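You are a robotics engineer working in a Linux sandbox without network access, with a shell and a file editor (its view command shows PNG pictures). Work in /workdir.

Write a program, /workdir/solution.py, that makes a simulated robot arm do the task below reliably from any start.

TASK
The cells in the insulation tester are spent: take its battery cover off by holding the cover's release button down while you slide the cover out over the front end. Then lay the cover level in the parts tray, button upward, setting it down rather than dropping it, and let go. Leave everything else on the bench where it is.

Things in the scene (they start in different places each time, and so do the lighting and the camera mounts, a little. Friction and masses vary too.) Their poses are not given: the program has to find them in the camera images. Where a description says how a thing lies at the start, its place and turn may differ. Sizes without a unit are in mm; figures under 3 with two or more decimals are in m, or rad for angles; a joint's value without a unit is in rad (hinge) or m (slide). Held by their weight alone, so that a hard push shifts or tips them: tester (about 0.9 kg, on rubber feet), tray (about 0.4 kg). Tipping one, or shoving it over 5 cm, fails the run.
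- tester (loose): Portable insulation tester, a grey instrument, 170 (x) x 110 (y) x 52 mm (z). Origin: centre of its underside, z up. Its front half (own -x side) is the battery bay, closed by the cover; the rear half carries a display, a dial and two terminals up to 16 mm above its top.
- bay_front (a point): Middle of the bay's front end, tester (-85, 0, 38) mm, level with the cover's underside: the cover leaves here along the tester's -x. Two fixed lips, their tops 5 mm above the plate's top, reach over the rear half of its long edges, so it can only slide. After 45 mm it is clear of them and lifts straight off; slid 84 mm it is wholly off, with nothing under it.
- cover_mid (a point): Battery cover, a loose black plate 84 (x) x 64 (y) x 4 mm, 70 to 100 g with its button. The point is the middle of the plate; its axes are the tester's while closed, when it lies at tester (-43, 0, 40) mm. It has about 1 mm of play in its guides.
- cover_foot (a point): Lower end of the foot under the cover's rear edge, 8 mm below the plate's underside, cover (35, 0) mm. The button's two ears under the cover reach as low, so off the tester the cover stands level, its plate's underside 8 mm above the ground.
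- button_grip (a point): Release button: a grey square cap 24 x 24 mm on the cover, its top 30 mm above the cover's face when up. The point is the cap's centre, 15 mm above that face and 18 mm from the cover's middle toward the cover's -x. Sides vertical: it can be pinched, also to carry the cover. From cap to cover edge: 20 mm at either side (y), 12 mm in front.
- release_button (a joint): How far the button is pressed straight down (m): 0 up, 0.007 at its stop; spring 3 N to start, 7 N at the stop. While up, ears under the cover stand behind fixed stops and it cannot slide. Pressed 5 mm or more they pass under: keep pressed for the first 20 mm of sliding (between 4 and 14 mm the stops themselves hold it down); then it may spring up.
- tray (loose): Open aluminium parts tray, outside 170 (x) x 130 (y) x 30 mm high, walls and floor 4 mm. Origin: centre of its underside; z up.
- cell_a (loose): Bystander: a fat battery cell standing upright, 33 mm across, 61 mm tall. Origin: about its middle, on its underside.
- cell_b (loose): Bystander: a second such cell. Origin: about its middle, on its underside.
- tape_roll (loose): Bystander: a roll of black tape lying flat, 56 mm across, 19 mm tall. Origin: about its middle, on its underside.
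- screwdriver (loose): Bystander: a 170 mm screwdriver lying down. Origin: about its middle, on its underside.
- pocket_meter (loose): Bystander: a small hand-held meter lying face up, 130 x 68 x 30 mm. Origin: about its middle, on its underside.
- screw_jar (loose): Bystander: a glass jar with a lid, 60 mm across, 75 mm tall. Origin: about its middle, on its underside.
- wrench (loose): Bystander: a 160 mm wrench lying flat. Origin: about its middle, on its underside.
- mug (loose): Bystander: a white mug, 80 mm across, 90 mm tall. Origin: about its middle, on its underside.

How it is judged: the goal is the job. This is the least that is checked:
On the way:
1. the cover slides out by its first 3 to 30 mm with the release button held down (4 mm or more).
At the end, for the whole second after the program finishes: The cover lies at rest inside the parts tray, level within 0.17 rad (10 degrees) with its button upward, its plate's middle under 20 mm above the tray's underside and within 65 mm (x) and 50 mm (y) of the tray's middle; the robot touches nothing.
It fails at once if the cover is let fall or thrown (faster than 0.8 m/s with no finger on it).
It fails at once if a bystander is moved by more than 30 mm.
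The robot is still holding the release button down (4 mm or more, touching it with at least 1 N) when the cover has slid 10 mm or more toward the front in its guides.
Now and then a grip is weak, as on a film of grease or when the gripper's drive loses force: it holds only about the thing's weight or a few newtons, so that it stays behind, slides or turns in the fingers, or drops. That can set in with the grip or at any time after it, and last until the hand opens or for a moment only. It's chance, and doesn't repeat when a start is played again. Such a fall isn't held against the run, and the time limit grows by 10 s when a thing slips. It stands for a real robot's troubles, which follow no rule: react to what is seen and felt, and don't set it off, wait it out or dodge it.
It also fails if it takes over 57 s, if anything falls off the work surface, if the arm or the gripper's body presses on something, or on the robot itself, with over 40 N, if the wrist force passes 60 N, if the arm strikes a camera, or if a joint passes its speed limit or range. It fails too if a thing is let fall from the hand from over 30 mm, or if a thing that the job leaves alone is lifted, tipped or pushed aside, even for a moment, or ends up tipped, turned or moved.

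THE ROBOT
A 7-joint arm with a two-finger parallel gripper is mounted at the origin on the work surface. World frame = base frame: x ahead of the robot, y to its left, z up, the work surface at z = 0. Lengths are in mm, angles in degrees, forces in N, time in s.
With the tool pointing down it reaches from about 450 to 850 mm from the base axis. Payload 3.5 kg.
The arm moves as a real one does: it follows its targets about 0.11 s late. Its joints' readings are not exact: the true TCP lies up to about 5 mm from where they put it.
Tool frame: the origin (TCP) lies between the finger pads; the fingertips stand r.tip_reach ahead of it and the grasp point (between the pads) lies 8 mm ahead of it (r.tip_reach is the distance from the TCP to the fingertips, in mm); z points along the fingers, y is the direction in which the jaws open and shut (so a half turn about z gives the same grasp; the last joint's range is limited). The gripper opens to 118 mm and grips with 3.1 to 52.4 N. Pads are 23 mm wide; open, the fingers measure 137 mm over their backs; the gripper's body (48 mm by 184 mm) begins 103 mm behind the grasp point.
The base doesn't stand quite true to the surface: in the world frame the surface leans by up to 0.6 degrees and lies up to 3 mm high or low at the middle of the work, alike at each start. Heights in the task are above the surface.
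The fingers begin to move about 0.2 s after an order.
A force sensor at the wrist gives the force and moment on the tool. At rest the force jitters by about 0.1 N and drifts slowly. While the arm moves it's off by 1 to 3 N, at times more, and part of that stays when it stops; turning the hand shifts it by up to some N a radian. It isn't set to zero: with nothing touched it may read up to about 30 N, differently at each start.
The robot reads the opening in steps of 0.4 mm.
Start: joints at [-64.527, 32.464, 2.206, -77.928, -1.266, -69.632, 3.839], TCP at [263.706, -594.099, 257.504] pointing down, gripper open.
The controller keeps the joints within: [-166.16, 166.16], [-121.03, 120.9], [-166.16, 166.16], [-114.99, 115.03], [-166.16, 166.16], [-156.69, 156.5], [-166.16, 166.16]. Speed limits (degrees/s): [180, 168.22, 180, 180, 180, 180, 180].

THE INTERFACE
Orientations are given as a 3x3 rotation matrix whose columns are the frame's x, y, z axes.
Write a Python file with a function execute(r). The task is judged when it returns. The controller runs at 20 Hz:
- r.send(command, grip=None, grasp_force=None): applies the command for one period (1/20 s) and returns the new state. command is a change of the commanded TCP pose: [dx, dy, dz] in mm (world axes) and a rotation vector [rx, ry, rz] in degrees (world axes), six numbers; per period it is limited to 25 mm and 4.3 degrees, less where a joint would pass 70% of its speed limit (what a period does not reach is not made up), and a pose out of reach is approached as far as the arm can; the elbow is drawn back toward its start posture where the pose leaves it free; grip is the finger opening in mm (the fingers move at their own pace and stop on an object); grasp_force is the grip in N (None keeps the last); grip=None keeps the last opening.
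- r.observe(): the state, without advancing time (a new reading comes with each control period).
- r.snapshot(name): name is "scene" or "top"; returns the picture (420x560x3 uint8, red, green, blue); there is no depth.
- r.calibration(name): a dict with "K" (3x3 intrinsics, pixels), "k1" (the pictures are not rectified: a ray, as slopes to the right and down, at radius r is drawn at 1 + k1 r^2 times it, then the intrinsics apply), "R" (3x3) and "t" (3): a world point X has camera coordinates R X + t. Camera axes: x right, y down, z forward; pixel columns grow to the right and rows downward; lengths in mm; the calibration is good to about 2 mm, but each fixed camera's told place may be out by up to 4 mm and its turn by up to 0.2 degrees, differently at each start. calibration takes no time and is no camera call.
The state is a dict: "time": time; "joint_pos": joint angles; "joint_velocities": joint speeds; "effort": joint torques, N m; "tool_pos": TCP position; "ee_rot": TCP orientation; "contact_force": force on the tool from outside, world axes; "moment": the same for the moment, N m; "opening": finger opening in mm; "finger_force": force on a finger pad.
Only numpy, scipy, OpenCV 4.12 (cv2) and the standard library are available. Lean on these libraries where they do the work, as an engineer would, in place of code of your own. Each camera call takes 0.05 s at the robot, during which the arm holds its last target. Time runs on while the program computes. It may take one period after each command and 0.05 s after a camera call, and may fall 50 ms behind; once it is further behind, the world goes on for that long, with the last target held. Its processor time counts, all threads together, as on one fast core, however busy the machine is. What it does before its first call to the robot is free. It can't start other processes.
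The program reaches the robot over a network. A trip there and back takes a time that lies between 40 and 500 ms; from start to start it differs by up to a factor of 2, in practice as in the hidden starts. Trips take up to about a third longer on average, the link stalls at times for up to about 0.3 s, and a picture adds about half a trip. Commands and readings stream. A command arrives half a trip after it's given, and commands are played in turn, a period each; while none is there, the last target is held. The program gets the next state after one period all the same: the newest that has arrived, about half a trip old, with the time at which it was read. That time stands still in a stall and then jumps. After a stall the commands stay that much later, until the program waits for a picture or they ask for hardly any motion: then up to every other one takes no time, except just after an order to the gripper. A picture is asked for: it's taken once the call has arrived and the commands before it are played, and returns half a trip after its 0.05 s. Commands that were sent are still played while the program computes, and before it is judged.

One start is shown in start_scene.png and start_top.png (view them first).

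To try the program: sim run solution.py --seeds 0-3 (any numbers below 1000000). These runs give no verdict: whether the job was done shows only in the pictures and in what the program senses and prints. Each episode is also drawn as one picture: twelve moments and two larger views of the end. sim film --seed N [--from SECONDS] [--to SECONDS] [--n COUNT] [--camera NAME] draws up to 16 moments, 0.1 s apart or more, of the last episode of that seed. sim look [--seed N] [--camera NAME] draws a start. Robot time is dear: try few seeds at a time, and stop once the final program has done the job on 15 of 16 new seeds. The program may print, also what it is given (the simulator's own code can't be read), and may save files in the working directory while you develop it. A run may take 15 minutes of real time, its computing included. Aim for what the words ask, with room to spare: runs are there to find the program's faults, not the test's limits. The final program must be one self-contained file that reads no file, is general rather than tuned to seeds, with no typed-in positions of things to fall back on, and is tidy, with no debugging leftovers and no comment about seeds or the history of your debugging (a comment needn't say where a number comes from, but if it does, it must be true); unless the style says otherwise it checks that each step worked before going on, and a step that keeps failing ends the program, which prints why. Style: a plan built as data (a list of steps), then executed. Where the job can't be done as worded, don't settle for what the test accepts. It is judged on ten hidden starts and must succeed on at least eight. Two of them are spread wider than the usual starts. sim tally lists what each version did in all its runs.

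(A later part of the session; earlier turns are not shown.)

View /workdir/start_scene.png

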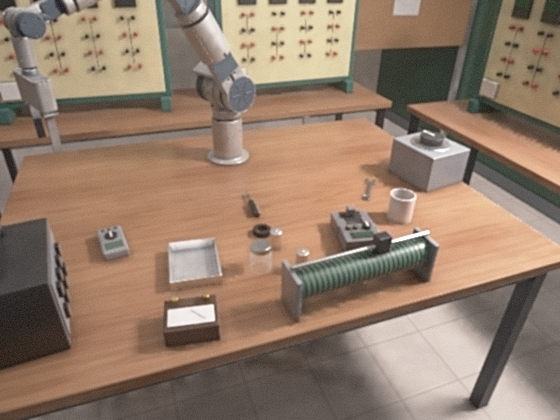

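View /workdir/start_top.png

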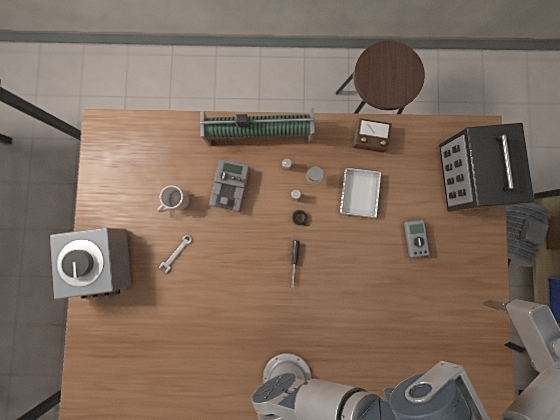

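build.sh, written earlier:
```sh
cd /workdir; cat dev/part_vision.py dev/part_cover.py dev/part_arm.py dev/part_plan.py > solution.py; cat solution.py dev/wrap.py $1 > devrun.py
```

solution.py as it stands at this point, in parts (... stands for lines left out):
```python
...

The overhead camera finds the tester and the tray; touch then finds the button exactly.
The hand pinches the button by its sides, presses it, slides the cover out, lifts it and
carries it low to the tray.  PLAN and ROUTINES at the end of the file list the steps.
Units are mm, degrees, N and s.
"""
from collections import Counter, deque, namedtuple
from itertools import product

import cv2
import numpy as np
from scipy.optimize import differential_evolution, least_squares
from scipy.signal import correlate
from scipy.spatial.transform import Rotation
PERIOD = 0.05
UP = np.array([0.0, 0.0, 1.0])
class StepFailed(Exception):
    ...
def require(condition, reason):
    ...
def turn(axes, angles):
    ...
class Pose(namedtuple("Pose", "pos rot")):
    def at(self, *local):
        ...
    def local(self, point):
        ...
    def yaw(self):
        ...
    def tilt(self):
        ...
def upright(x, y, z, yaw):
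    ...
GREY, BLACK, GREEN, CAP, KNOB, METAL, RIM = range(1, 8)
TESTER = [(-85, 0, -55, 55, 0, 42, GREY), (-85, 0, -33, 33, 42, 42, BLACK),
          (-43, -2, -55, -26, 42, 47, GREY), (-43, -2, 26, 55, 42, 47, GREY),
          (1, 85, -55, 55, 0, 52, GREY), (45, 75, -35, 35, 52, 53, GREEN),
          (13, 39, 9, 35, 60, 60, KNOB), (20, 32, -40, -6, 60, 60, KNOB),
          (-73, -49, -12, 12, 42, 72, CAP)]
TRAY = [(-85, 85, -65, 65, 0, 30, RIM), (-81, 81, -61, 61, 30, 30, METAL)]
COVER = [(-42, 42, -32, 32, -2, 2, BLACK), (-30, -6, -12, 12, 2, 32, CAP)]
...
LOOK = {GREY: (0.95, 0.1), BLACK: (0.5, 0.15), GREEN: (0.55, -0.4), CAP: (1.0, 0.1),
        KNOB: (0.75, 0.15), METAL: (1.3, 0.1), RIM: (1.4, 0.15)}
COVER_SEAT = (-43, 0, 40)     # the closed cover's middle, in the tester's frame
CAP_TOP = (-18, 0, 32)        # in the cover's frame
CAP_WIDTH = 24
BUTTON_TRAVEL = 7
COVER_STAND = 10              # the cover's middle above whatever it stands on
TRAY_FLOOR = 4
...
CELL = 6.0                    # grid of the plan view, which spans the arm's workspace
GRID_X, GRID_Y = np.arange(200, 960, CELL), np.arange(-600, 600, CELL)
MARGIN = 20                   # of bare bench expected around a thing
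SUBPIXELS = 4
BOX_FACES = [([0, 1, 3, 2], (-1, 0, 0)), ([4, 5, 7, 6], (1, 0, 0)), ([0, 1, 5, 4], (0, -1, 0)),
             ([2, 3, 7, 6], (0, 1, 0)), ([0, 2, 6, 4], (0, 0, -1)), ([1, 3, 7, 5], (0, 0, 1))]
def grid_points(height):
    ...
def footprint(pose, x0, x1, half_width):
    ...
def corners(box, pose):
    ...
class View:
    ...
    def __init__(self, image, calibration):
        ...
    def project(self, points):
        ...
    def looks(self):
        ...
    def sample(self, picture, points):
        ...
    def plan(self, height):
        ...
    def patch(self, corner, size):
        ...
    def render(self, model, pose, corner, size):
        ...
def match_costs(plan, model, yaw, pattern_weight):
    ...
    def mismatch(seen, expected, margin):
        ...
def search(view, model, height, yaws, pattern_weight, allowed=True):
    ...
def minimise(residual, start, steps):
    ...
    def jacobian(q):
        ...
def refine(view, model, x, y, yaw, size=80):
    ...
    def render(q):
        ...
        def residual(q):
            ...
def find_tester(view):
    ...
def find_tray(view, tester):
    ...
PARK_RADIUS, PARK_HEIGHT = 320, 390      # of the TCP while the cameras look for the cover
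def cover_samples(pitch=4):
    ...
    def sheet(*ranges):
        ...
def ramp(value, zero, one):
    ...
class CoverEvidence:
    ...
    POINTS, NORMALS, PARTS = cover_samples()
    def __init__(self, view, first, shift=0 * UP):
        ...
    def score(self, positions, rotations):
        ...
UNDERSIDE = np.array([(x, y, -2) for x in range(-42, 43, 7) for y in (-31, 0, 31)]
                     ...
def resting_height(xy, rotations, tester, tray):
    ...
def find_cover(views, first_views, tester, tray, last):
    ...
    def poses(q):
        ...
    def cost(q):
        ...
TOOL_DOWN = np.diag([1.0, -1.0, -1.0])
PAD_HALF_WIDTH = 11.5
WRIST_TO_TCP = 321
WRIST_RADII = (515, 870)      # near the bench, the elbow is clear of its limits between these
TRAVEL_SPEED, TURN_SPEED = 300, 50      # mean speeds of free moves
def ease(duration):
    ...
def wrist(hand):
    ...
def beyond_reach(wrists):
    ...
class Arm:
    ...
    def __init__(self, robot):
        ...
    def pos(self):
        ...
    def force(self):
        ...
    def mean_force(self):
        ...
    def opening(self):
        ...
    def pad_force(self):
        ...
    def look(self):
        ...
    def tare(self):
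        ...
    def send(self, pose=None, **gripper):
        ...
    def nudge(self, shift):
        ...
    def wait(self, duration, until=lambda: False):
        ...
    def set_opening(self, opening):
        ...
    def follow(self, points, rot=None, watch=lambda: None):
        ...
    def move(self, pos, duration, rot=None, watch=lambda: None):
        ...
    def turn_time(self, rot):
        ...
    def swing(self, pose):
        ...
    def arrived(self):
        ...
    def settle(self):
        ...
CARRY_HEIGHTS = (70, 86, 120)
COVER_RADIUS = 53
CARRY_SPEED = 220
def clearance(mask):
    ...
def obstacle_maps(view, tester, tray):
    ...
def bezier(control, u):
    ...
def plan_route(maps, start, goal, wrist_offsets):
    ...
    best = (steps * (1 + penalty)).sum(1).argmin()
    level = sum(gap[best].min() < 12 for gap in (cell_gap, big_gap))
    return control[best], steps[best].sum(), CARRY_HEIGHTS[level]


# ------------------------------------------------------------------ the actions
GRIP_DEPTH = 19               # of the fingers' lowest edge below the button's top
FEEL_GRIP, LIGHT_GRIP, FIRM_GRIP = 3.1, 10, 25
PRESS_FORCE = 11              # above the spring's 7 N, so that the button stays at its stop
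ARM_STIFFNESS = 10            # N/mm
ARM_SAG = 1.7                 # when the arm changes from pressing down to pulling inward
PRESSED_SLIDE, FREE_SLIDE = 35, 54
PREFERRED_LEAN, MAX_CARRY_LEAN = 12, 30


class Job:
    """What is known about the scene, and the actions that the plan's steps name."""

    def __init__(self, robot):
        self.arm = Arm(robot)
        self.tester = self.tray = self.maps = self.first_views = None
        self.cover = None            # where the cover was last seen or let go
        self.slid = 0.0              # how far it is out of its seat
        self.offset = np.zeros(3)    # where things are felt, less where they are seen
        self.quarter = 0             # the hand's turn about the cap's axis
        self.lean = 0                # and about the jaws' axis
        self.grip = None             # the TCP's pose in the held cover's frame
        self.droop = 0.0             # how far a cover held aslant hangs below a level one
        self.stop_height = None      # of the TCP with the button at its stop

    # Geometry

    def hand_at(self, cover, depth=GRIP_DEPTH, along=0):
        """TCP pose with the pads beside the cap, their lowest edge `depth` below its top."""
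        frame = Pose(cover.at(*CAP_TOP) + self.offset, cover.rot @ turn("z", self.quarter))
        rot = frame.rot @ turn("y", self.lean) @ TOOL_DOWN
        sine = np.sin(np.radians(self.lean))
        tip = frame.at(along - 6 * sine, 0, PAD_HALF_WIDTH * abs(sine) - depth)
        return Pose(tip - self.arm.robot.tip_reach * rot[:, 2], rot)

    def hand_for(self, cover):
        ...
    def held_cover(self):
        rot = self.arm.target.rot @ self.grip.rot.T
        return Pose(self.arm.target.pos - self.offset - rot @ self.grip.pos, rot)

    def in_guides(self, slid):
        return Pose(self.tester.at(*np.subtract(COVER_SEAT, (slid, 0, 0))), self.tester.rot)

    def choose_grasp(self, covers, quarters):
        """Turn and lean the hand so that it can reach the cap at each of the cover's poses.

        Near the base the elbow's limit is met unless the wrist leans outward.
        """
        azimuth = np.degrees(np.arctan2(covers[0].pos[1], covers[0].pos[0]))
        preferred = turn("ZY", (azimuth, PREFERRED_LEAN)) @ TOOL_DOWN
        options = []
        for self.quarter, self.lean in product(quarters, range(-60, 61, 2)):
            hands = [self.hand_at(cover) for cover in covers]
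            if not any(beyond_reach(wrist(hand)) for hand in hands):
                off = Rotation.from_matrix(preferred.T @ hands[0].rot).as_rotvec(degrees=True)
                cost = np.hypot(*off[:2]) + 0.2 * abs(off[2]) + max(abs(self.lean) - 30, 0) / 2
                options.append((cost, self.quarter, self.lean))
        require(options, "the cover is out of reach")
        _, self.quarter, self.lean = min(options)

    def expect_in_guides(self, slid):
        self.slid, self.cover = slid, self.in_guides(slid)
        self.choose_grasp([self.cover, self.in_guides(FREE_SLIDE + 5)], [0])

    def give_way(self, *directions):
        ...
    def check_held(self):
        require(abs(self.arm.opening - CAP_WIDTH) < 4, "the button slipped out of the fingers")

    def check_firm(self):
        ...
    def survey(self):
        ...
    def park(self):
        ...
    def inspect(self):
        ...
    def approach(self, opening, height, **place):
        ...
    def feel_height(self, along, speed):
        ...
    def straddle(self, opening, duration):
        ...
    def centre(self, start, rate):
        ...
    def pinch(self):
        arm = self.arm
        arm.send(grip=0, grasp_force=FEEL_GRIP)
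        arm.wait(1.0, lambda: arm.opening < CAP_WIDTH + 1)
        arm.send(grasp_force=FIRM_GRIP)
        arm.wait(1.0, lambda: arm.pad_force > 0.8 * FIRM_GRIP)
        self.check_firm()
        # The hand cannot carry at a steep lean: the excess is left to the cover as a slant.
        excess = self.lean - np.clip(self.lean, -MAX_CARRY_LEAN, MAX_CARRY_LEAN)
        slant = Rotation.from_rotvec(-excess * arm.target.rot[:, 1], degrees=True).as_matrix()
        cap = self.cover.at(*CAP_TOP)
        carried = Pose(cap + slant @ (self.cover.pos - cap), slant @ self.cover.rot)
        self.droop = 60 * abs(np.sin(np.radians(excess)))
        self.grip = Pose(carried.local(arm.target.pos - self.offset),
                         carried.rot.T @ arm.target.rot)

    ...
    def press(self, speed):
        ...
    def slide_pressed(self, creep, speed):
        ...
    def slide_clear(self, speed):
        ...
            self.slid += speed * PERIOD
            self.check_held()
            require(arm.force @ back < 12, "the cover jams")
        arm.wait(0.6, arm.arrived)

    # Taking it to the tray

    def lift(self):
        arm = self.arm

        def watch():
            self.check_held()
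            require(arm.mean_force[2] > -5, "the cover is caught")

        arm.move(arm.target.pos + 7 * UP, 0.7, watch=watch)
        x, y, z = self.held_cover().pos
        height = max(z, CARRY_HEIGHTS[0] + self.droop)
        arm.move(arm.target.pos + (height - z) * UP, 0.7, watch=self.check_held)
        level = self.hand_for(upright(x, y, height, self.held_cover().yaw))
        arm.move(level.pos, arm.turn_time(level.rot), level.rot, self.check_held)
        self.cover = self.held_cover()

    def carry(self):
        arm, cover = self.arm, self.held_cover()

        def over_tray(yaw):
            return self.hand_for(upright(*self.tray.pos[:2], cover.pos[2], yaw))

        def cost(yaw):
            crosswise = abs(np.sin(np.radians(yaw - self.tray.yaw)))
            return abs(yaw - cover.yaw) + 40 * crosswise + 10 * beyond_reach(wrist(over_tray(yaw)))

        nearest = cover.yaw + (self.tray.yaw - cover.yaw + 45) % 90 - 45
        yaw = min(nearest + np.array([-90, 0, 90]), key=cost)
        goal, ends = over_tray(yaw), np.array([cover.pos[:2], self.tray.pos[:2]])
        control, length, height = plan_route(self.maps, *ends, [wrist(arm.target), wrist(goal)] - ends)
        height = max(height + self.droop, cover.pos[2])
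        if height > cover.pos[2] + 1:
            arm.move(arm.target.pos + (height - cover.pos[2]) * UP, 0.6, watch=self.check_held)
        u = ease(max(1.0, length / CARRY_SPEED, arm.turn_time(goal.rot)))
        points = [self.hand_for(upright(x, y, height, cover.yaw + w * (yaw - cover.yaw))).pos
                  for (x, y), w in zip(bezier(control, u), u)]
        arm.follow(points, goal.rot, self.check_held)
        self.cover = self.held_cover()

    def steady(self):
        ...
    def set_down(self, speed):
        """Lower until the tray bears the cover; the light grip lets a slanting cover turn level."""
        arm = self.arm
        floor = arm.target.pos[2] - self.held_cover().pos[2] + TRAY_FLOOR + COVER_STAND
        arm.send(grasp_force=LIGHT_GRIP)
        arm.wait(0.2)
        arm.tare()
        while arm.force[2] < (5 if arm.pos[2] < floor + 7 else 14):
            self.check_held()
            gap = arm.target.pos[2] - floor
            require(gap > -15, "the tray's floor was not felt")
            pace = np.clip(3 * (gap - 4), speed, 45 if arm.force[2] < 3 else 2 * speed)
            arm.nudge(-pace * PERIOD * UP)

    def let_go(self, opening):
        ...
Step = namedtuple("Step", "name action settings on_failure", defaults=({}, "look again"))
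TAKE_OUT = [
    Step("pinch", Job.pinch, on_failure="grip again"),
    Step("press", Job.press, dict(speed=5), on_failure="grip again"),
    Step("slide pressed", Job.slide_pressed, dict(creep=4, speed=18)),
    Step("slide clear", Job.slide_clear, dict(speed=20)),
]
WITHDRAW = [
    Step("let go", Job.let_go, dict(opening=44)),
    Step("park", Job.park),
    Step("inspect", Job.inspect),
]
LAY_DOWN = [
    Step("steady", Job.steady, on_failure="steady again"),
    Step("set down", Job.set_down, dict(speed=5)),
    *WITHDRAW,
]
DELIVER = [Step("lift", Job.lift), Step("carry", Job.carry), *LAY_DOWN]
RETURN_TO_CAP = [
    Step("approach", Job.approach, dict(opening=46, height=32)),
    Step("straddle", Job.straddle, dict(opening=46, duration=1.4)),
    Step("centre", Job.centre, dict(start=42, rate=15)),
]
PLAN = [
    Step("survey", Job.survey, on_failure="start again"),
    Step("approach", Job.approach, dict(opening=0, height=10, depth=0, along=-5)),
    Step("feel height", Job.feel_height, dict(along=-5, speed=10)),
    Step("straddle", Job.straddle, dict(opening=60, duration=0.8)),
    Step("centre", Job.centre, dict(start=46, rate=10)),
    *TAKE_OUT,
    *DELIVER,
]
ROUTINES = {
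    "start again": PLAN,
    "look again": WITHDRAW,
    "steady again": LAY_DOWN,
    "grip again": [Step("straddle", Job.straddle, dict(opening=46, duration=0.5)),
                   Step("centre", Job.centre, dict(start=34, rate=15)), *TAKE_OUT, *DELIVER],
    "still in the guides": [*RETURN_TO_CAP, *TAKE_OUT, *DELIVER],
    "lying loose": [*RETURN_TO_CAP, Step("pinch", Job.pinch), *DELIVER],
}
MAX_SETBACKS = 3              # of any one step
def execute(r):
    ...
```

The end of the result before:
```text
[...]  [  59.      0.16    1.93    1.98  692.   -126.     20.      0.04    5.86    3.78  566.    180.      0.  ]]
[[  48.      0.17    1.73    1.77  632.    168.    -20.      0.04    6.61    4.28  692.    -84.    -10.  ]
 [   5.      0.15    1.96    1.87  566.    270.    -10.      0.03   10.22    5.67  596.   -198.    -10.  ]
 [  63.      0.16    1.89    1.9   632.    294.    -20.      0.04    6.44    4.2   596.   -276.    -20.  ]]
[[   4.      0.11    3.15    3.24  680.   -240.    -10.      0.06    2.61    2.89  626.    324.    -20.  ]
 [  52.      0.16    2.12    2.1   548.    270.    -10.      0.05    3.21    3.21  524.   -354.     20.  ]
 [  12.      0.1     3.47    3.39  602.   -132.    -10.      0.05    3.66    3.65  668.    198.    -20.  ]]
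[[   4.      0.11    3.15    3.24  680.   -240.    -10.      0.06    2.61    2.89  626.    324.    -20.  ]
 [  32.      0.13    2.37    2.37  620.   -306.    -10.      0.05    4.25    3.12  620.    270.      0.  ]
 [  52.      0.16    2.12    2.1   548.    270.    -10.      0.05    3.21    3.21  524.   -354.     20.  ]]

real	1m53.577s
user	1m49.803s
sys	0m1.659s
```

```bash
cd /workdir; python3 - <<'E'
p='dev/part_plan.py';s=open(p).read()
def rep(a,b):
    global s
    assert a in s,a
    s=s.replace(a,b)
rep("= 35, 54","= 35, 60");rep("3.1, 10, 25","3.1, 12, 25")
rep("""        self.quarter = 0             # the hand's turn about the cap's axis
        self.lean = 0                # and about the jaws' axis
""","""        self.grasp = None
""")
rep("class Job:","""# The hand's turn about the cap's axis, and its lean about the jaws' axis.
Grasp = namedtuple("Grasp", "turn lean")


class Job:""")
rep("depth=GRIP_DEPTH, along=0):","depth=GRIP_DEPTH, along=0, grasp=None):")
rep("""        frame = Pose(cover.at(*CAP_TOP) + self.offset, cover.rot @ turn("z", self.quarter))
        rot = frame.rot @ turn("y", self.lean) @ TOOL_DOWN
        sine = np.sin(np.radians(self.lean))""","""        grasp = grasp or self.grasp
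        frame = Pose(cover.at(*CAP_TOP) + self.offset, cover.rot @ turn("z", grasp.turn))
        rot = frame.rot @ turn("y", grasp.lean) @ TOOL_DOWN
        sine = np.sin(np.radians(grasp.lean))""")
rep("covers, quarters):","covers, turns):")
rep("""        for self.quarter, self.lean in product(quarters, range(-60, 61, 2)):
            hands = [self.hand_at(cover) for cover in covers]""","""        for grasp in starmap(Grasp, product(turns, range(-60, 61, 2))):
            hands = [self.hand_at(cover, grasp=grasp) for cover in covers]""")
rep("max(abs(self.lean) - 30, 0) / 2\n                options.append((cost, self.quarter, self.lean))","abs(excess_lean(grasp)) / 2\n                options.append((cost, grasp))")
rep("_, self.quarter, self.lean = min(options)","self.grasp = min(options)[1]")
rep("excess = self.lean - np.clip(self.lean, -MAX_CARRY_LEAN, MAX_CARRY_LEAN)","excess = excess_lean(self.grasp)")
rep("class Job:","""def excess_lean(grasp):
    return grasp.lean - np.clip(grasp.lean, -MAX_CARRY_LEAN, MAX_CARRY_LEAN)


class Job:""")
rep("FREE_SLIDE + 5","FREE_SLIDE + 3")
rep("""require(abs(self.arm.opening - CAP_WIDTH) < 4, "the button slipped out of the fingers")""","""require(-4 < self.arm.opening - CAP_WIDTH < 12, "the button slipped out of the fingers")""")
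a=s.index("    def lift(");b=s.index("        x, y, z = self.held_cover().pos")
s=s[:a]+'''    def lift(self):
        """Raise the cover a little and feel that it is free, then raise it fully and level it."""
        arm = self.arm
        arm.move(arm.target.pos + 7 * UP, 0.6, watch=self.check_held)
        arm.wait(0.5)
        require(arm.mean_force[2] > -3.2, "the cover is caught")
        arm.send(grasp_force=LIGHT_GRIP)
'''+s[b:]
rep("        arm.send(grasp_force=LIGHT_GRIP)\n        arm.wait(0.2)\n","        arm.wait(0.2)\n")
rep("        control, length, height = plan_route(self.maps, *ends, [wrist(arm.target), wrist(goal)] - ends)","        wrist_offsets = [wrist(arm.target), wrist(goal)] - ends\n        control, length, height = plan_route(self.maps, *ends, wrist_offsets)")
open(p,'w').write(s)
p='dev/part_vision.py';s=open(p).read();rep("import product","import product, starmap");open(p,'w').write(s)
p='dev/wrap.py';s=open(p).read();rep("j.lean","j.grasp");open(p,'w').write(s)
E
sh dev/build.sh; cat solution.py; awk 'length>100{print FILENAME": "FNR}' solution.py
```

```bash
cd /workdir; sleep 2; cat > dev/t5.py <<'E'
import sys; sys.path.insert(0,'.')
from solution import *
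class Rb:
    tip_reach=19
    def observe(s): return dict(tool_pos=np.zeros(3),ee_rot=np.eye(3),contact_force=np.zeros(3))
j=Job(Rb())
for x in (440,480,520,600,720,800):
  row=[]
  for y in (0,150,380):
    for yaw in (-45,-20,0,20,45):
        j.tester=upright(x,y,0,yaw)
        try: j.expect_in_guides(0);row.append(j.grasp.lean)
        except StepFailed: row.append('X')
    row.append('|')
  print(x,*row)
E
python3 dev/t5.py
```

```text
"""Take the battery cover off the insulation tester and lay it in the parts tray.

The overhead camera finds the tester and the tray; touch then finds the button exactly.
The hand pinches the button by its sides, presses it, slides the cover out, lifts it and
carries it low to the tray.  PLAN and ROUTINES at the end of the file list the steps.
Units are mm, degrees, N and s.
"""
from collections import Counter, deque, namedtuple
from itertools import product, starmap

import cv2
import numpy as np
from scipy.optimize import differential_evolution, least_squares
from scipy.signal import correlate
from scipy.spatial.transform import Rotation

PERIOD = 0.05
UP = np.array([0.0, 0.0, 1.0])


class StepFailed(Exception):
    """A step's check showed that it did not work."""


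def require(condition, reason):
    if not condition:
        raise StepFailed(reason)


def turn(axes, angles):
    return Rotation.from_euler(axes, angles, degrees=True).as_matrix()


class Pose(namedtuple("Pose", "pos rot")):
    def at(self, *local):
        """World position of a point given in this frame."""
        return self.pos + self.rot @ local

    def local(self, point):
        return (point - self.pos) @ self.rot

    @property
    def yaw(self):
        return np.degrees(np.arctan2(self.rot[1, 0], self.rot[0, 0]))

    @property
    def tilt(self):
        return np.degrees(np.arccos(np.clip(self.rot[2, 2], -1, 1)))


def upright(x, y, z, yaw):
    return Pose(np.array([x, y, z], float), turn("z", yaw))


# ------------------------------------------------------------------ the things
# A model is a list of boxes (x0, x1, y0, y1, z0, z1, material), drawn in this order.
GREY, BLACK, GREEN, CAP, KNOB, METAL, RIM = range(1, 8)
TESTER = [(-85, 0, -55, 55, 0, 42, GREY), (-85, 0, -33, 33, 42, 42, BLACK),
          (-43, -2, -55, -26, 42, 47, GREY), (-43, -2, 26, 55, 42, 47, GREY),
          (1, 85, -55, 55, 0, 52, GREY), (45, 75, -35, 35, 52, 53, GREEN),
          (13, 39, 9, 35, 60, 60, KNOB), (20, 32, -40, -6, 60, 60, KNOB),
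          (-73, -49, -12, 12, 42, 72, CAP)]
TRAY = [(-85, 85, -65, 65, 0, 30, RIM), (-81, 81, -61, 61, 30, 30, METAL)]
COVER = [(-42, 42, -32, 32, -2, 2, BLACK), (-30, -6, -12, 12, 2, 32, CAP)]
# (brightness, redness) of each material, the wooden bench being (1, 1).
LOOK = {GREY: (0.95, 0.1), BLACK: (0.5, 0.15), GREEN: (0.55, -0.4), CAP: (1.0, 0.1),
        KNOB: (0.75, 0.15), METAL: (1.3, 0.1), RIM: (1.4, 0.15)}

COVER_SEAT = (-43, 0, 40)     # the closed cover's middle, in the tester's frame
CAP_TOP = (-18, 0, 32)        # in the cover's frame
CAP_WIDTH = 24
BUTTON_TRAVEL = 7
COVER_STAND = 10              # the cover's middle above whatever it stands on
TRAY_FLOOR = 4

# ------------------------------------------------------------------ vision
CELL = 6.0                    # grid of the plan view, which spans the arm's workspace
GRID_X, GRID_Y = np.arange(200, 960, CELL), np.arange(-600, 600, CELL)
MARGIN = 20                   # of bare bench expected around a thing
SUBPIXELS = 4
BOX_FACES = [([0, 1, 3, 2], (-1, 0, 0)), ([4, 5, 7, 6], (1, 0, 0)), ([0, 1, 5, 4], (0, -1, 0)),
             ([2, 3, 7, 6], (0, 1, 0)), ([0, 2, 6, 4], (0, 0, -1)), ([1, 3, 7, 5], (0, 0, 1))]


def grid_points(height):
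    return np.stack(np.broadcast_arrays(GRID_X[:, None], GRID_Y, float(height)), -1)


def footprint(pose, x0, x1, half_width):
    """The cells of the grid under a rectangle of the given frame."""
    local = pose.local(grid_points(0))
    return (local[..., 0] > x0) & (local[..., 0] < x1) & (abs(local[..., 1]) < half_width)


def corners(box, pose):
    return np.array(list(product(box[0:2], box[2:4], box[4:6]))) @ pose.rot.T + pose.pos


class View:
    """A picture with its camera's calibration."""

    def __init__(self, image, calibration):
        self.image = image.astype(np.float32)
        self.cal = calibration
        self.eye = -calibration["R"].T @ calibration["t"]

    def project(self, points):
        p = points @ self.cal["R"].T + self.cal["t"]
        slope = p[..., :2] / p[..., 2:]
        slope = slope * (1 + self.cal["k1"] * (slope ** 2).sum(-1, keepdims=True))
        return slope * np.diag(self.cal["K"])[:2] + self.cal["K"][:2, 2]

    def looks(self):
        """(brightness, redness) of each pixel, relative to the bench."""
        rgb = cv2.GaussianBlur(self.image, (0, 0), 0.6)
        bright = rgb.mean(-1)
        looks = np.dstack([bright, (rgb[..., 0] - rgb[..., 1]) / (bright + 10)])
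        return looks / np.median(self.sample(looks, grid_points(0)), axis=(0, 1))

    def sample(self, picture, points):
        """Values of a picture at a two-dimensional array of world points."""
        return cv2.remap(picture, self.project(points).astype(np.float32), None,
                         cv2.INTER_LINEAR, borderMode=cv2.BORDER_REPLICATE)

    def plan(self, height):
        return self.sample(self.looks(), grid_points(height))

    def patch(self, corner, size):
        centre = tuple(corner + (size - 1) / 2)
        return cv2.GaussianBlur(cv2.getRectSubPix(self.image, (size, size), centre), (0, 0), 0.6)

    def render(self, model, pose, corner, size):
        """Share of each pixel of a patch taken by the background and by each shade of the model."""
        labels = np.zeros((size * SUBPIXELS,) * 2, np.uint8)
        for box in model:
            points = corners(box, pose)
            pixels = (self.project(points) - corner + 0.5) * SUBPIXELS - 0.5
            pixels = np.round(pixels * 16).astype(np.int32)
            for ids, normal in BOX_FACES:
                if pose.rot @ normal @ (self.eye - points[ids[0]]) > 0:
                    cv2.fillConvexPoly(labels, pixels[ids], 2 * box[6] + (normal[2] == 0), shift=4)
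        shades = [0] + sorted({2 * box[6] + side for box in model for side in (0, 1)})
        shares = [cv2.resize((labels == shade).astype(np.float32), (size, size),
                             interpolation=cv2.INTER_AREA) for shade in shades]
        return cv2.GaussianBlur(np.dstack(shares), (0, 0), 0.7)


def match_costs(plan, model, yaw, pattern_weight):
    """Mean squared mismatch of the model at each cell of a plan view.

    Redness is compared over the model and a margin of bench; brightness over the model
    alone and up to a common factor, since glare and shade vary across the bench.
    """
    extent = np.array(model)[:, [1, 3]].max(0)
    half = int(np.hypot(*(extent + MARGIN)) / CELL) + 1
    axis = np.arange(-half, half + 1) * CELL
    local = np.stack(np.meshgrid(axis, axis, indexing="ij"), -1) @ turn("z", yaw)[:2, :2]
    look = np.ones(local.shape, np.float32)
    for x0, x1, y0, y1, _, _, material in model:
        look[((local >= (x0, y0)) & (local <= (x1, y1))).all(-1)] = LOOK[material]

    def mismatch(seen, expected, margin):
        """Mean square and mean of seen - expected."""
        weight = (abs(local) <= extent + margin).all(-1).astype(np.float32)
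        weight /= weight.sum()
        square, cross, mean = (correlate(picture, kernel, "same", "fft") for picture, kernel in
                               ((seen ** 2, weight), (seen, weight * expected), (seen, weight)))
        return square - 2 * cross + (weight * expected ** 2).sum(), mean - (weight * expected).sum()

    square, mean = mismatch(np.log(plan[..., 0] + 0.01), np.log(look[..., 0]), -4)
    return pattern_weight * (square - mean ** 2) + mismatch(plan[..., 1], look[..., 1], MARGIN)[0]


def search(view, model, height, yaws, pattern_weight, allowed=True):
    """The best coarse match of a model among the allowed cells: (cost, x, y, yaw)."""
    plan = view.plan(height).astype(np.float32)
    costs = np.where(allowed, [match_costs(plan, model, yaw, pattern_weight) for yaw in yaws], np.inf)
    k, i, j = np.unravel_index(costs.argmin(), costs.shape)
    return costs[k, i, j], GRID_X[i], GRID_Y[j], yaws[k]


def minimise(residual, start, steps):
    """Robust least squares; rendered pictures need coarse finite-difference steps."""
    def jacobian(q):
        return np.stack([(residual(start + q + e) - residual(start + q - e)) / (2 * e.sum())
                         for e in np.diag(steps)], 1)
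    fit = least_squares(lambda q: residual(start + q), np.zeros(len(start)), jacobian,
                        loss="soft_l1", f_scale=8, x_scale=3 * np.array(steps), max_nfev=5)
    return start + fit.x


def refine(view, model, x, y, yaw, size=80):
    """Fit the rendered model, its colours left free, to the picture of a thing on the bench."""
    corner = np.round(view.project(np.array([x, y, 25.0])) - size / 2)
    patch = view.patch(corner, size)
    q = np.array([x, y, yaw], float)

    def render(q):
        return view.render(model, upright(q[0], q[1], 0, q[2]), corner, size)

    for _ in range(2):
        body = (render(q)[..., 0] < 0.5).astype(np.uint8)
        near = cv2.dilate(body, np.ones((5, 5))) > 0
        outside = (cv2.dilate(body, np.ones((3, 3))) == 0).astype(np.float32)
        bench = (cv2.GaussianBlur(patch * outside[..., None], (0, 0), 1.5)
                 / (cv2.GaussianBlur(outside, (0, 0), 1.5)[..., None] + 1e-6))

        def residual(q):
            shares = render(q)[near]
            seen = patch[near] - shares[:, :1] * bench[near]
            colours = np.linalg.lstsq(shares[:, 1:], seen, rcond=1e-3)[0]
            return (seen - shares[:, 1:] @ colours).ravel()

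        q = minimise(residual, q, [0.8, 0.8, 0.8])
    return upright(q[0], q[1], 0, q[2])


def find_tester(view):
    cost, x, y, yaw = search(view, TESTER, 47, range(-180, 180, 10), pattern_weight=2)
    require(cost < 0.35, "the tester is not to be seen")
    return refine(view, TESTER, x, y, yaw)


def find_tray(view, tester):
    cost, x, y, yaw = search(view, TRAY, 28, range(-90, 90, 10), pattern_weight=0.3,
                             allowed=~footprint(tester, -125, 125, 95))
    require(cost < 0.25, "the tray is not to be seen")
    return refine(view, TRAY, x, y, yaw)


PARK_RADIUS, PARK_HEIGHT = 320, 390      # of the TCP while the cameras look for the cover


def cover_samples(pitch=4):
    """Points on the cover, their normals, and their part: 0 plate, 1 cap's top, 2 cap's sides."""
    def sheet(*ranges):
        axes = [np.arange(a + pitch / 2, b, pitch) if b > a else [a] for a, b in ranges]
        return np.array(list(product(*axes)), float)

    sheets = [(sheet((-42, 42), (-32, 32), (2, 2)), UP, 0),
              (sheet((-30, -6), (-12, 12), (32, 32)), UP, 1)]
    for side in (-1, 1):
        sheets.append((sheet((12 * side - 18,) * 2, (-12, 12), (4, 32)), (side, 0, 0), 2))
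        sheets.append((sheet((-30, -6), (12 * side,) * 2, (4, 32)), (0, side, 0), 2))
    return [np.concatenate(column) for column in zip(*(
        (points, np.tile(normal, (len(points), 1)), np.full(len(points), part))
        for points, normal, part in sheets))]


def ramp(value, zero, one):
    return np.clip((value - zero) / (one - zero), 0, 1)


class CoverEvidence:
    """Pixel by pixel, how much better the cover explains a picture than the first picture does."""
    POINTS, NORMALS, PARTS = cover_samples()

    def __init__(self, view, first, shift=0 * UP):
        """shift is this camera's position error against the overhead camera."""
        self.view, self.shift = view, shift
        now, before = view.looks(), first.looks()
        self.bright = now[..., 0]
        self.grey = ramp(now[..., 1], 0.8, 0.4)
        ratio = self.bright / before[..., 0]      # a shadow alone is no change
        self.changed = np.maximum.reduce([ramp(ratio, 0.8, 0.6), ramp(ratio, 1.2, 1.5),
                                          ramp(abs(now[..., 1] - before[..., 1]), 0.25, 0.6)])
        self.gains = None

    def score(self, positions, rotations):
        """Evidence for each of several poses, summed over the surface that the camera sees."""
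        eye = np.einsum("nij,ni->nj", rotations, self.view.eye - positions)
        eye /= np.linalg.norm(eye, axis=1, keepdims=True)
        enter, leave = 0, 30
        for axis, edges in enumerate(((-30, -6), (-12, 12))):
            slope = (eye[:, axis] / np.maximum(eye[:, 2], 0.01) + 1e-9)[:, None]
            a, b = ((edge - self.POINTS[:, axis]) / slope for edge in edges)
            enter, leave = np.maximum(enter, np.minimum(a, b)), np.minimum(leave, np.maximum(a, b))
        behind_cap = (enter < leave) & (self.PARTS == 0)
        area = np.maximum(eye @ self.NORMALS.T, 0) * ~behind_cap
        points = self.POINTS @ rotations.transpose(0, 2, 1) + (positions + self.shift)[:, None]
        gains = self.view.sample(self.gains, points)[:, np.arange(len(self.PARTS)), self.PARTS]
        return (area * gains).sum(1)


UNDERSIDE = np.array([(x, y, -2) for x in range(-42, 43, 7) for y in (-31, 0, 31)]
                     + [(35, 0, -COVER_STAND), (-18, -20, -COVER_STAND), (-18, 20, -COVER_STAND)])


def resting_height(xy, rotations, tester, tray):
    """Height at which each of several covers would touch the bench, the tray or the tester."""
    points = UNDERSIDE @ rotations.transpose(0, 2, 1)
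    points[..., :2] += xy[:, None]
    x, y, _ = abs(tray.local(points)).transpose(2, 0, 1)
    ground = np.select([(x < 80) & (y < 60), (x < 87) & (y < 67)], [TRAY_FLOOR, 30], 0)
    x, y, _ = abs(tester.local(points)).transpose(2, 0, 1)
    ground = np.where((x < 84) & (y < 54), np.where(y < 26, 24, 38), ground)
    return (ground - points[..., 2]).max(1)


def find_cover(views, first_views, tester, tray, last):
    """The cover's pose, wherever it lies button side up, given its last known pose."""
    shift = refine(first_views[1], TESTER, *tester.pos[:2], tester.yaw).pos - tester.pos
    top = CoverEvidence(views[0], first_views[0])
    side = CoverEvidence(views[1], first_views[1], shift)

    # While the cover may still be on the tester, it need not have changed the look of the bay.
    if np.linalg.norm(last.pos - tester.at(*COVER_SEAT)) < 50:
        bay = top.view.project(corners((-85, 0, -32, 32, 42, 42), tester)).round().astype(np.int32)
        credit = cv2.fillConvexPoly(np.zeros_like(top.changed), cv2.convexHull(bay), 0.55)
        top.changed = np.maximum(top.changed, credit)

    # The plate is the largest patch that has turned dark grey; the cap is lighter than it.
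    patch = top.view.sample(top.changed * top.grey * (top.bright < 0.8), grid_points(30))
    patch[np.linalg.norm(grid_points(0), axis=-1) < PARK_RADIUS + 30] = 0
    i, j = np.unravel_index(cv2.blur(patch, (11, 11)).argmax(), patch.shape)
    near = np.s_[max(i - 5, 0):i + 6, max(j - 5, 0):j + 6]
    black = np.median(top.view.sample(top.bright, grid_points(30))[near])
    light = ramp(top.bright / black, 1.25, 1.6)
    top.gains = np.dstack([top.grey * share * (1 + top.changed) - 1
                           for share in (1 - light, light, 1)]).astype(np.float32)
    # From the side the plate may be hidden, so not seeing it counts for nothing.
    outline = side.grey * (1 + side.changed) - 1
    side.gains = np.dstack([np.maximum(outline, 0), outline, outline]).astype(np.float32)
< truncated lines 324-549 >
...       self.cover = None            # where the cover was last seen or let go
        self.slid = 0.0              # how far it is out of its seat
        self.offset = np.zeros(3)    # where things are felt, less where they are seen
        self.grasp = None
        self.grip = None             # the TCP's pose in the held cover's frame
        self.droop = 0.0             # how far a cover held aslant hangs below a level one
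        self.stop_height = None      # of the TCP with the button at its stop

    # Geometry

    def hand_at(self, cover, depth=GRIP_DEPTH, along=0, grasp=None):
        """TCP pose with the pads beside the cap, their lowest edge `depth` below its top."""
        grasp = grasp or self.grasp
        frame = Pose(cover.at(*CAP_TOP) + self.offset, cover.rot @ turn("z", grasp.turn))
        rot = frame.rot @ turn("y", grasp.lean) @ TOOL_DOWN
        sine = np.sin(np.radians(grasp.lean))
        tip = frame.at(along - 6 * sine, 0, PAD_HALF_WIDTH * abs(sine) - depth)
        return Pose(tip - self.arm.robot.tip_reach * rot[:, 2], rot)

    def hand_for(self, cover):
        """TCP pose that brings the held cover to the given pose."""
        return Pose(cover.at(*self.grip.pos) + self.offset, cover.rot @ self.grip.rot)

    def held_cover(self):
        rot = self.arm.target.rot @ self.grip.rot.T
        return Pose(self.arm.target.pos - self.offset - rot @ self.grip.pos, rot)

    def in_guides(self, slid):
        return Pose(self.tester.at(*np.subtract(COVER_SEAT, (slid, 0, 0))), self.tester.rot)

    def choose_grasp(self, covers, turns):
        """Turn and lean the hand so that it can reach the cap at each of the cover's poses.

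        Near the base the elbow's limit is met unless the wrist leans outward.
        """
        azimuth = np.degrees(np.arctan2(covers[0].pos[1], covers[0].pos[0]))
        preferred = turn("ZY", (azimuth, PREFERRED_LEAN)) @ TOOL_DOWN
        options = []
        for grasp in starmap(Grasp, product(turns, range(-60, 61, 2))):
            hands = [self.hand_at(cover, grasp=grasp) for cover in covers]
            if not any(beyond_reach(wrist(hand)) for hand in hands):
                off = Rotation.from_matrix(preferred.T @ hands[0].rot).as_rotvec(degrees=True)
                cost = np.hypot(*off[:2]) + 0.2 * abs(off[2]) + abs(excess_lean(grasp)) / 2
                options.append((cost, grasp))
        require(options, "the cover is out of reach")
        self.grasp = min(options)[1]

    def expect_in_guides(self, slid):
        self.slid, self.cover = slid, self.in_guides(slid)
        self.choose_grasp([self.cover, self.in_guides(FREE_SLIDE + 3)], [0])

    def give_way(self, *directions):
        """A small move that relieves the cover of forces along the given directions."""
        return sum(np.clip(0.01 * (self.arm.force @ d), -0.1, 0.1) * d for d in directions)

    def check_held(self):
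        require(-4 < self.arm.opening - CAP_WIDTH < 12, "the button slipped out of the fingers")

    def check_firm(self):
        self.check_held()
        require(self.arm.pad_force > FIRM_GRIP / 2, "the grip is weak")

    # Looking

    def survey(self):
        self.first_views = self.arm.look()
        top = self.first_views[0]
        self.tester = find_tester(top)
        self.tray = find_tray(top, self.tester)
        self.maps = obstacle_maps(top, self.tester, self.tray)
        self.expect_in_guides(0.0)

    def park(self):
        """Draw the arm back and up, out of the cameras' way."""
        x, y, _ = self.arm.target.pos
        rot = turn("z", np.degrees(np.arctan2(y, x)))
        self.arm.swing(Pose(rot @ (PARK_RADIUS, 0, PARK_HEIGHT), rot @ TOOL_DOWN))

    def inspect(self):
        """Find the cover, and name the routine that takes it on from there, if any."""
        cover = find_cover(self.arm.look(), self.first_views, self.tester, self.tray, self.cover)
        x, y, z = self.tray.local(cover.pos)
        if abs(x) < 55 and abs(y) < 38 and z < 20 and cover.tilt < 10:
            self.cover = cover
            return None
        x, y, _ = self.tester.local(cover.at(*CAP_TOP)) - COVER_SEAT - CAP_TOP
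        if -8 < -x < 50 and abs(y) < 8 and cover.pos[2] > 30 and cover.tilt < 14:
            self.expect_in_guides(max(-x, 0))
            return "still in the guides"
        self.cover = cover
        self.choose_grasp([cover], range(0, 360, 90))
        return "lying loose"

    # Taking hold

    def approach(self, opening, height, **place):
        arm, goal = self.arm, self.hand_at(self.cover, **place)
        arm.send(grip=opening, grasp_force=FEEL_GRIP)
        arm.swing(Pose(goal.pos + 90 * UP, goal.rot))
        arm.settle()
        arm.move(goal.pos + height * UP, 0.7)
        arm.settle()

    def feel_height(self, along, speed):
        """Touch the sprung button from above with the closed fingertips."""
        arm = self.arm
        expected = self.hand_at(self.cover, 0, along).pos[2]
        while arm.pad_force < 0.4:
            require(arm.pos[2] > expected - 12, "the button is not where it was seen")
            arm.nudge(-speed * PERIOD * UP)
        self.offset[2] += arm.pos[2] + speed * PERIOD / 2 - expected
        arm.move(self.hand_at(self.cover, -5, along).pos, 0.3)

    def straddle(self, opening, duration):
        arm = self.arm
        arm.set_opening(opening)
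        arm.move(self.hand_at(self.cover).pos, duration,
                 watch=lambda: require(arm.pad_force < 2, "a finger is blocked"))
        arm.settle()

    def centre(self, start, rate):
        """Close slowly until a finger touches the cap, then move the hand to the cap's middle."""
        arm = self.arm
        arm.tare()
        order = start
        while arm.pad_force < 0.8:
            require(arm.opening > CAP_WIDTH - 4 and order > 0, "the button is not felt")
            arm.send(grip=order, grasp_force=FEEL_GRIP)
            order -= rate * PERIOD * arm.fresh
        jaws = arm.target.rot[:, 1]
        error = np.sign(arm.force @ jaws) * max(arm.opening - CAP_WIDTH, 0) / 2
        shift = ((arm.pos - arm.target.pos) @ jaws + error) * jaws
        arm.send(grip=arm.opening)
        arm.move(arm.target.pos + shift, 0.3)
        self.offset += shift

    def pinch(self):
        arm = self.arm
        arm.send(grip=0, grasp_force=FEEL_GRIP)
        arm.wait(1.0, lambda: arm.opening < CAP_WIDTH + 1)
        arm.send(grasp_force=FIRM_GRIP)
        arm.wait(1.0, lambda: arm.pad_force > 0.8 * FIRM_GRIP)
        self.check_firm()
        # The hand cannot carry at a steep lean: the excess is left to the cover as a slant.
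        excess = excess_lean(self.grasp)
        slant = Rotation.from_rotvec(-excess * arm.target.rot[:, 1], degrees=True).as_matrix()
        cap = self.cover.at(*CAP_TOP)
        carried = Pose(cap + slant @ (self.cover.pos - cap), slant @ self.cover.rot)
        self.droop = 60 * abs(np.sin(np.radians(excess)))
        self.grip = Pose(carried.local(arm.target.pos - self.offset),
                         carried.rot.T @ arm.target.rot)

    # Sliding the cover out

    def press(self, speed):
        """Push the pinched button down until its stop is felt."""
        arm = self.arm
        expected = self.hand_for(self.cover).pos[2] - BUTTON_TRAVEL
        self.stop_height = expected + 2
        if self.slid >= PRESSED_SLIDE:
            return
        while arm.force[2] < PRESS_FORCE - 2:
            self.check_firm()
            require(arm.pos[2] > expected - 2.5, "the fingers slid down the button")
            pace = speed if arm.pos[2] > expected + 2.5 else speed / 2
            arm.nudge(self.give_way(*self.tester.rot.T[:2]) - pace * PERIOD * UP)
        self.stop_height = arm.pos[2]
        self.grip.pos[2] += self.stop_height - expected

    def slide_pressed(self, creep, speed):
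        """Slide with the button held at its stop, at a creep while the arm's sag sets in."""
        arm, (back, side, _) = self.arm, self.tester.rot.T
        travel = 0.0
        while self.slid < PRESSED_SLIDE:
            step = np.interp(travel, (4, 9), (creep, speed)) * PERIOD
            too_low = (arm.force[2] - PRESS_FORCE) / ARM_STIFFNESS + self.stop_height - arm.pos[2]
            rise = np.clip(0.1 * too_low, -0.1, 0.2) + step * (travel < ARM_SAG)
            arm.nudge(-step * back + self.give_way(side) + rise * UP)
            travel += step
            self.slid += step
            self.check_firm()
            require(arm.mean_force[2] > 4 and arm.pos[2] > self.stop_height - 2,
                    "the button came up in the fingers")
            require(arm.force @ back < 7 + arm.force[2] / 2, "the cover jams")

    def slide_clear(self, speed):
        """Slide on until clear of the lips, letting the button rise most of its way."""
        arm, (back, side, _) = self.arm, self.tester.rot.T
        height = self.stop_height + BUTTON_TRAVEL - 2
        while self.slid < FREE_SLIDE:
            rise = np.clip(height - arm.target.pos[2], 0, 0.5)
            arm.nudge(-speed * PERIOD * back + self.give_way(side) + rise * UP)
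            self.slid += speed * PERIOD
            self.check_held()
            require(arm.force @ back < 12, "the cover jams")
        arm.wait(0.6, arm.arrived)

    # Taking it to the tray

    def lift(self):
        """Raise the cover a little and feel that it is free, then raise it fully and level it."""
        arm = self.arm
        arm.move(arm.target.pos + 7 * UP, 0.6, watch=self.check_held)
        arm.wait(0.5)
        require(arm.mean_force[2] > -3.2, "the cover is caught")
        arm.send(grasp_force=LIGHT_GRIP)
        x, y, z = self.held_cover().pos
        height = max(z, CARRY_HEIGHTS[0] + self.droop)
        arm.move(arm.target.pos + (height - z) * UP, 0.7, watch=self.check_held)
        level = self.hand_for(upright(x, y, height, self.held_cover().yaw))
        arm.move(level.pos, arm.turn_time(level.rot), level.rot, self.check_held)
        self.cover = self.held_cover()

    def carry(self):
        arm, cover = self.arm, self.held_cover()

        def over_tray(yaw):
            return self.hand_for(upright(*self.tray.pos[:2], cover.pos[2], yaw))

        def cost(yaw):
            crosswise = abs(np.sin(np.radians(yaw - self.tray.yaw)))
            return abs(yaw - cover.yaw) + 40 * crosswise + 10 * beyond_reach(wrist(over_tray(yaw)))

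        nearest = cover.yaw + (self.tray.yaw - cover.yaw + 45) % 90 - 45
        yaw = min(nearest + np.array([-90, 0, 90]), key=cost)
        goal, ends = over_tray(yaw), np.array([cover.pos[:2], self.tray.pos[:2]])
        wrist_offsets = [wrist(arm.target), wrist(goal)] - ends
        control, length, height = plan_route(self.maps, *ends, wrist_offsets)
        height = max(height + self.droop, cover.pos[2])
        if height > cover.pos[2] + 1:
            arm.move(arm.target.pos + (height - cover.pos[2]) * UP, 0.6, watch=self.check_held)
        u = ease(max(1.0, length / CARRY_SPEED, arm.turn_time(goal.rot)))
        points = [self.hand_for(upright(x, y, height, cover.yaw + w * (yaw - cover.yaw))).pos
                  for (x, y), w in zip(bezier(control, u), u)]
        arm.follow(points, goal.rot, self.check_held)
        self.cover = self.held_cover()

    def steady(self):
        self.arm.settle()

    def set_down(self, speed):
        """Lower until the tray bears the cover; the light grip lets a slanting cover turn level."""
        arm = self.arm
        floor = arm.target.pos[2] - self.held_cover().pos[2] + TRAY_FLOOR + COVER_STAND
        arm.wait(0.2)
        arm.tare()
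        while arm.force[2] < (5 if arm.pos[2] < floor + 7 else 14):
            self.check_held()
            gap = arm.target.pos[2] - floor
            require(gap > -15, "the tray's floor was not felt")
            pace = np.clip(3 * (gap - 4), speed, 45 if arm.force[2] < 3 else 2 * speed)
            arm.nudge(-pace * PERIOD * UP)

    def let_go(self, opening):
        arm = self.arm
        arm.set_opening(max(opening, arm.opening))
        arm.move(arm.target.pos + max(160 - arm.target.pos[2], 0) * UP, 0.9)


# ------------------------------------------------------------------ the plan
# When a step's check fails, the routine named by on_failure replaces the steps still to come.
# An action may also return the name of a routine to go on with.
Step = namedtuple("Step", "name action settings on_failure", defaults=({}, "look again"))

TAKE_OUT = [
    Step("pinch", Job.pinch, on_failure="grip again"),
    Step("press", Job.press, dict(speed=5), on_failure="grip again"),
    Step("slide pressed", Job.slide_pressed, dict(creep=4, speed=18)),
    Step("slide clear", Job.slide_clear, dict(speed=20)),
]
WITHDRAW = [
    Step("let go", Job.let_go, dict(opening=44)),
    Step("park", Job.park),
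    Step("inspect", Job.inspect),
]
LAY_DOWN = [
    Step("steady", Job.steady, on_failure="steady again"),
    Step("set down", Job.set_down, dict(speed=5)),
    *WITHDRAW,
]
DELIVER = [Step("lift", Job.lift), Step("carry", Job.carry), *LAY_DOWN]
RETURN_TO_CAP = [
    Step("approach", Job.approach, dict(opening=46, height=32)),
    Step("straddle", Job.straddle, dict(opening=46, duration=1.4)),
    Step("centre", Job.centre, dict(start=42, rate=15)),
]
PLAN = [
    Step("survey", Job.survey, on_failure="start again"),
    Step("approach", Job.approach, dict(opening=0, height=10, depth=0, along=-5)),
    Step("feel height", Job.feel_height, dict(along=-5, speed=10)),
    Step("straddle", Job.straddle, dict(opening=60, duration=0.8)),
    Step("centre", Job.centre, dict(start=46, rate=10)),
    *TAKE_OUT,
    *DELIVER,
]
ROUTINES = {
    "start again": PLAN,
    "look again": WITHDRAW,
    "steady again": LAY_DOWN,
    "grip again": [Step("straddle", Job.straddle, dict(opening=46, duration=0.5)),
                   Step("centre", Job.centre, dict(start=34, rate=15)), *TAKE_OUT, *DELIVER],
    "still in the guides": [*RETURN_TO_CAP, *TAKE_OUT, *DELIVER],
    "lying loose": [*RETURN_TO_CAP, Step("pinch", Job.pinch), *DELIVER],
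}
MAX_SETBACKS = 3              # of any one step


def execute(r):
    cv2.setNumThreads(1)
    job = Job(r)
    steps, setbacks = deque(PLAN), Counter()
    while steps:
        step = steps.popleft()
        try:
            routine = step.action(job, **step.settings)
            reason = f"the cover is {routine}"
        except StepFailed as failure:
            routine, reason = step.on_failure, failure
        if routine:
            setbacks[step.name] += 1
            if setbacks[step.name] > MAX_SETBACKS:
                print(f"Giving up: '{step.name}' keeps failing: {reason}.")
                return
            print(f"{job.arm.state['time']:.1f} s, {step.name}: {reason}.")
            steps = deque(ROUTINES[routine])
    x, y, _ = job.tray.local(job.cover.pos)
    print(f"Done: the cover is seen level in the tray, ({x:.0f}, {y:.0f}) mm from its middle.")
solution.py: 177
```

```text
440 42 38 38 38 42 | 42 34 32 32 34 | 0 6 8 12 12 |
480 32 30 30 30 32 | 28 26 26 26 26 | 0 6 10 12 12 |
520 22 22 22 22 22 | 12 16 18 18 18 | 2 6 10 12 12 |
600 8 12 12 12 8 | 6 10 12 12 10 | 2 8 10 12 12 |
720 8 12 12 12 8 | 6 10 12 12 10 | 4 8 10 12 12 |
800 8 12 12 12 8 | 6 10 12 12 10 | 0 6 6 6 6 |
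```

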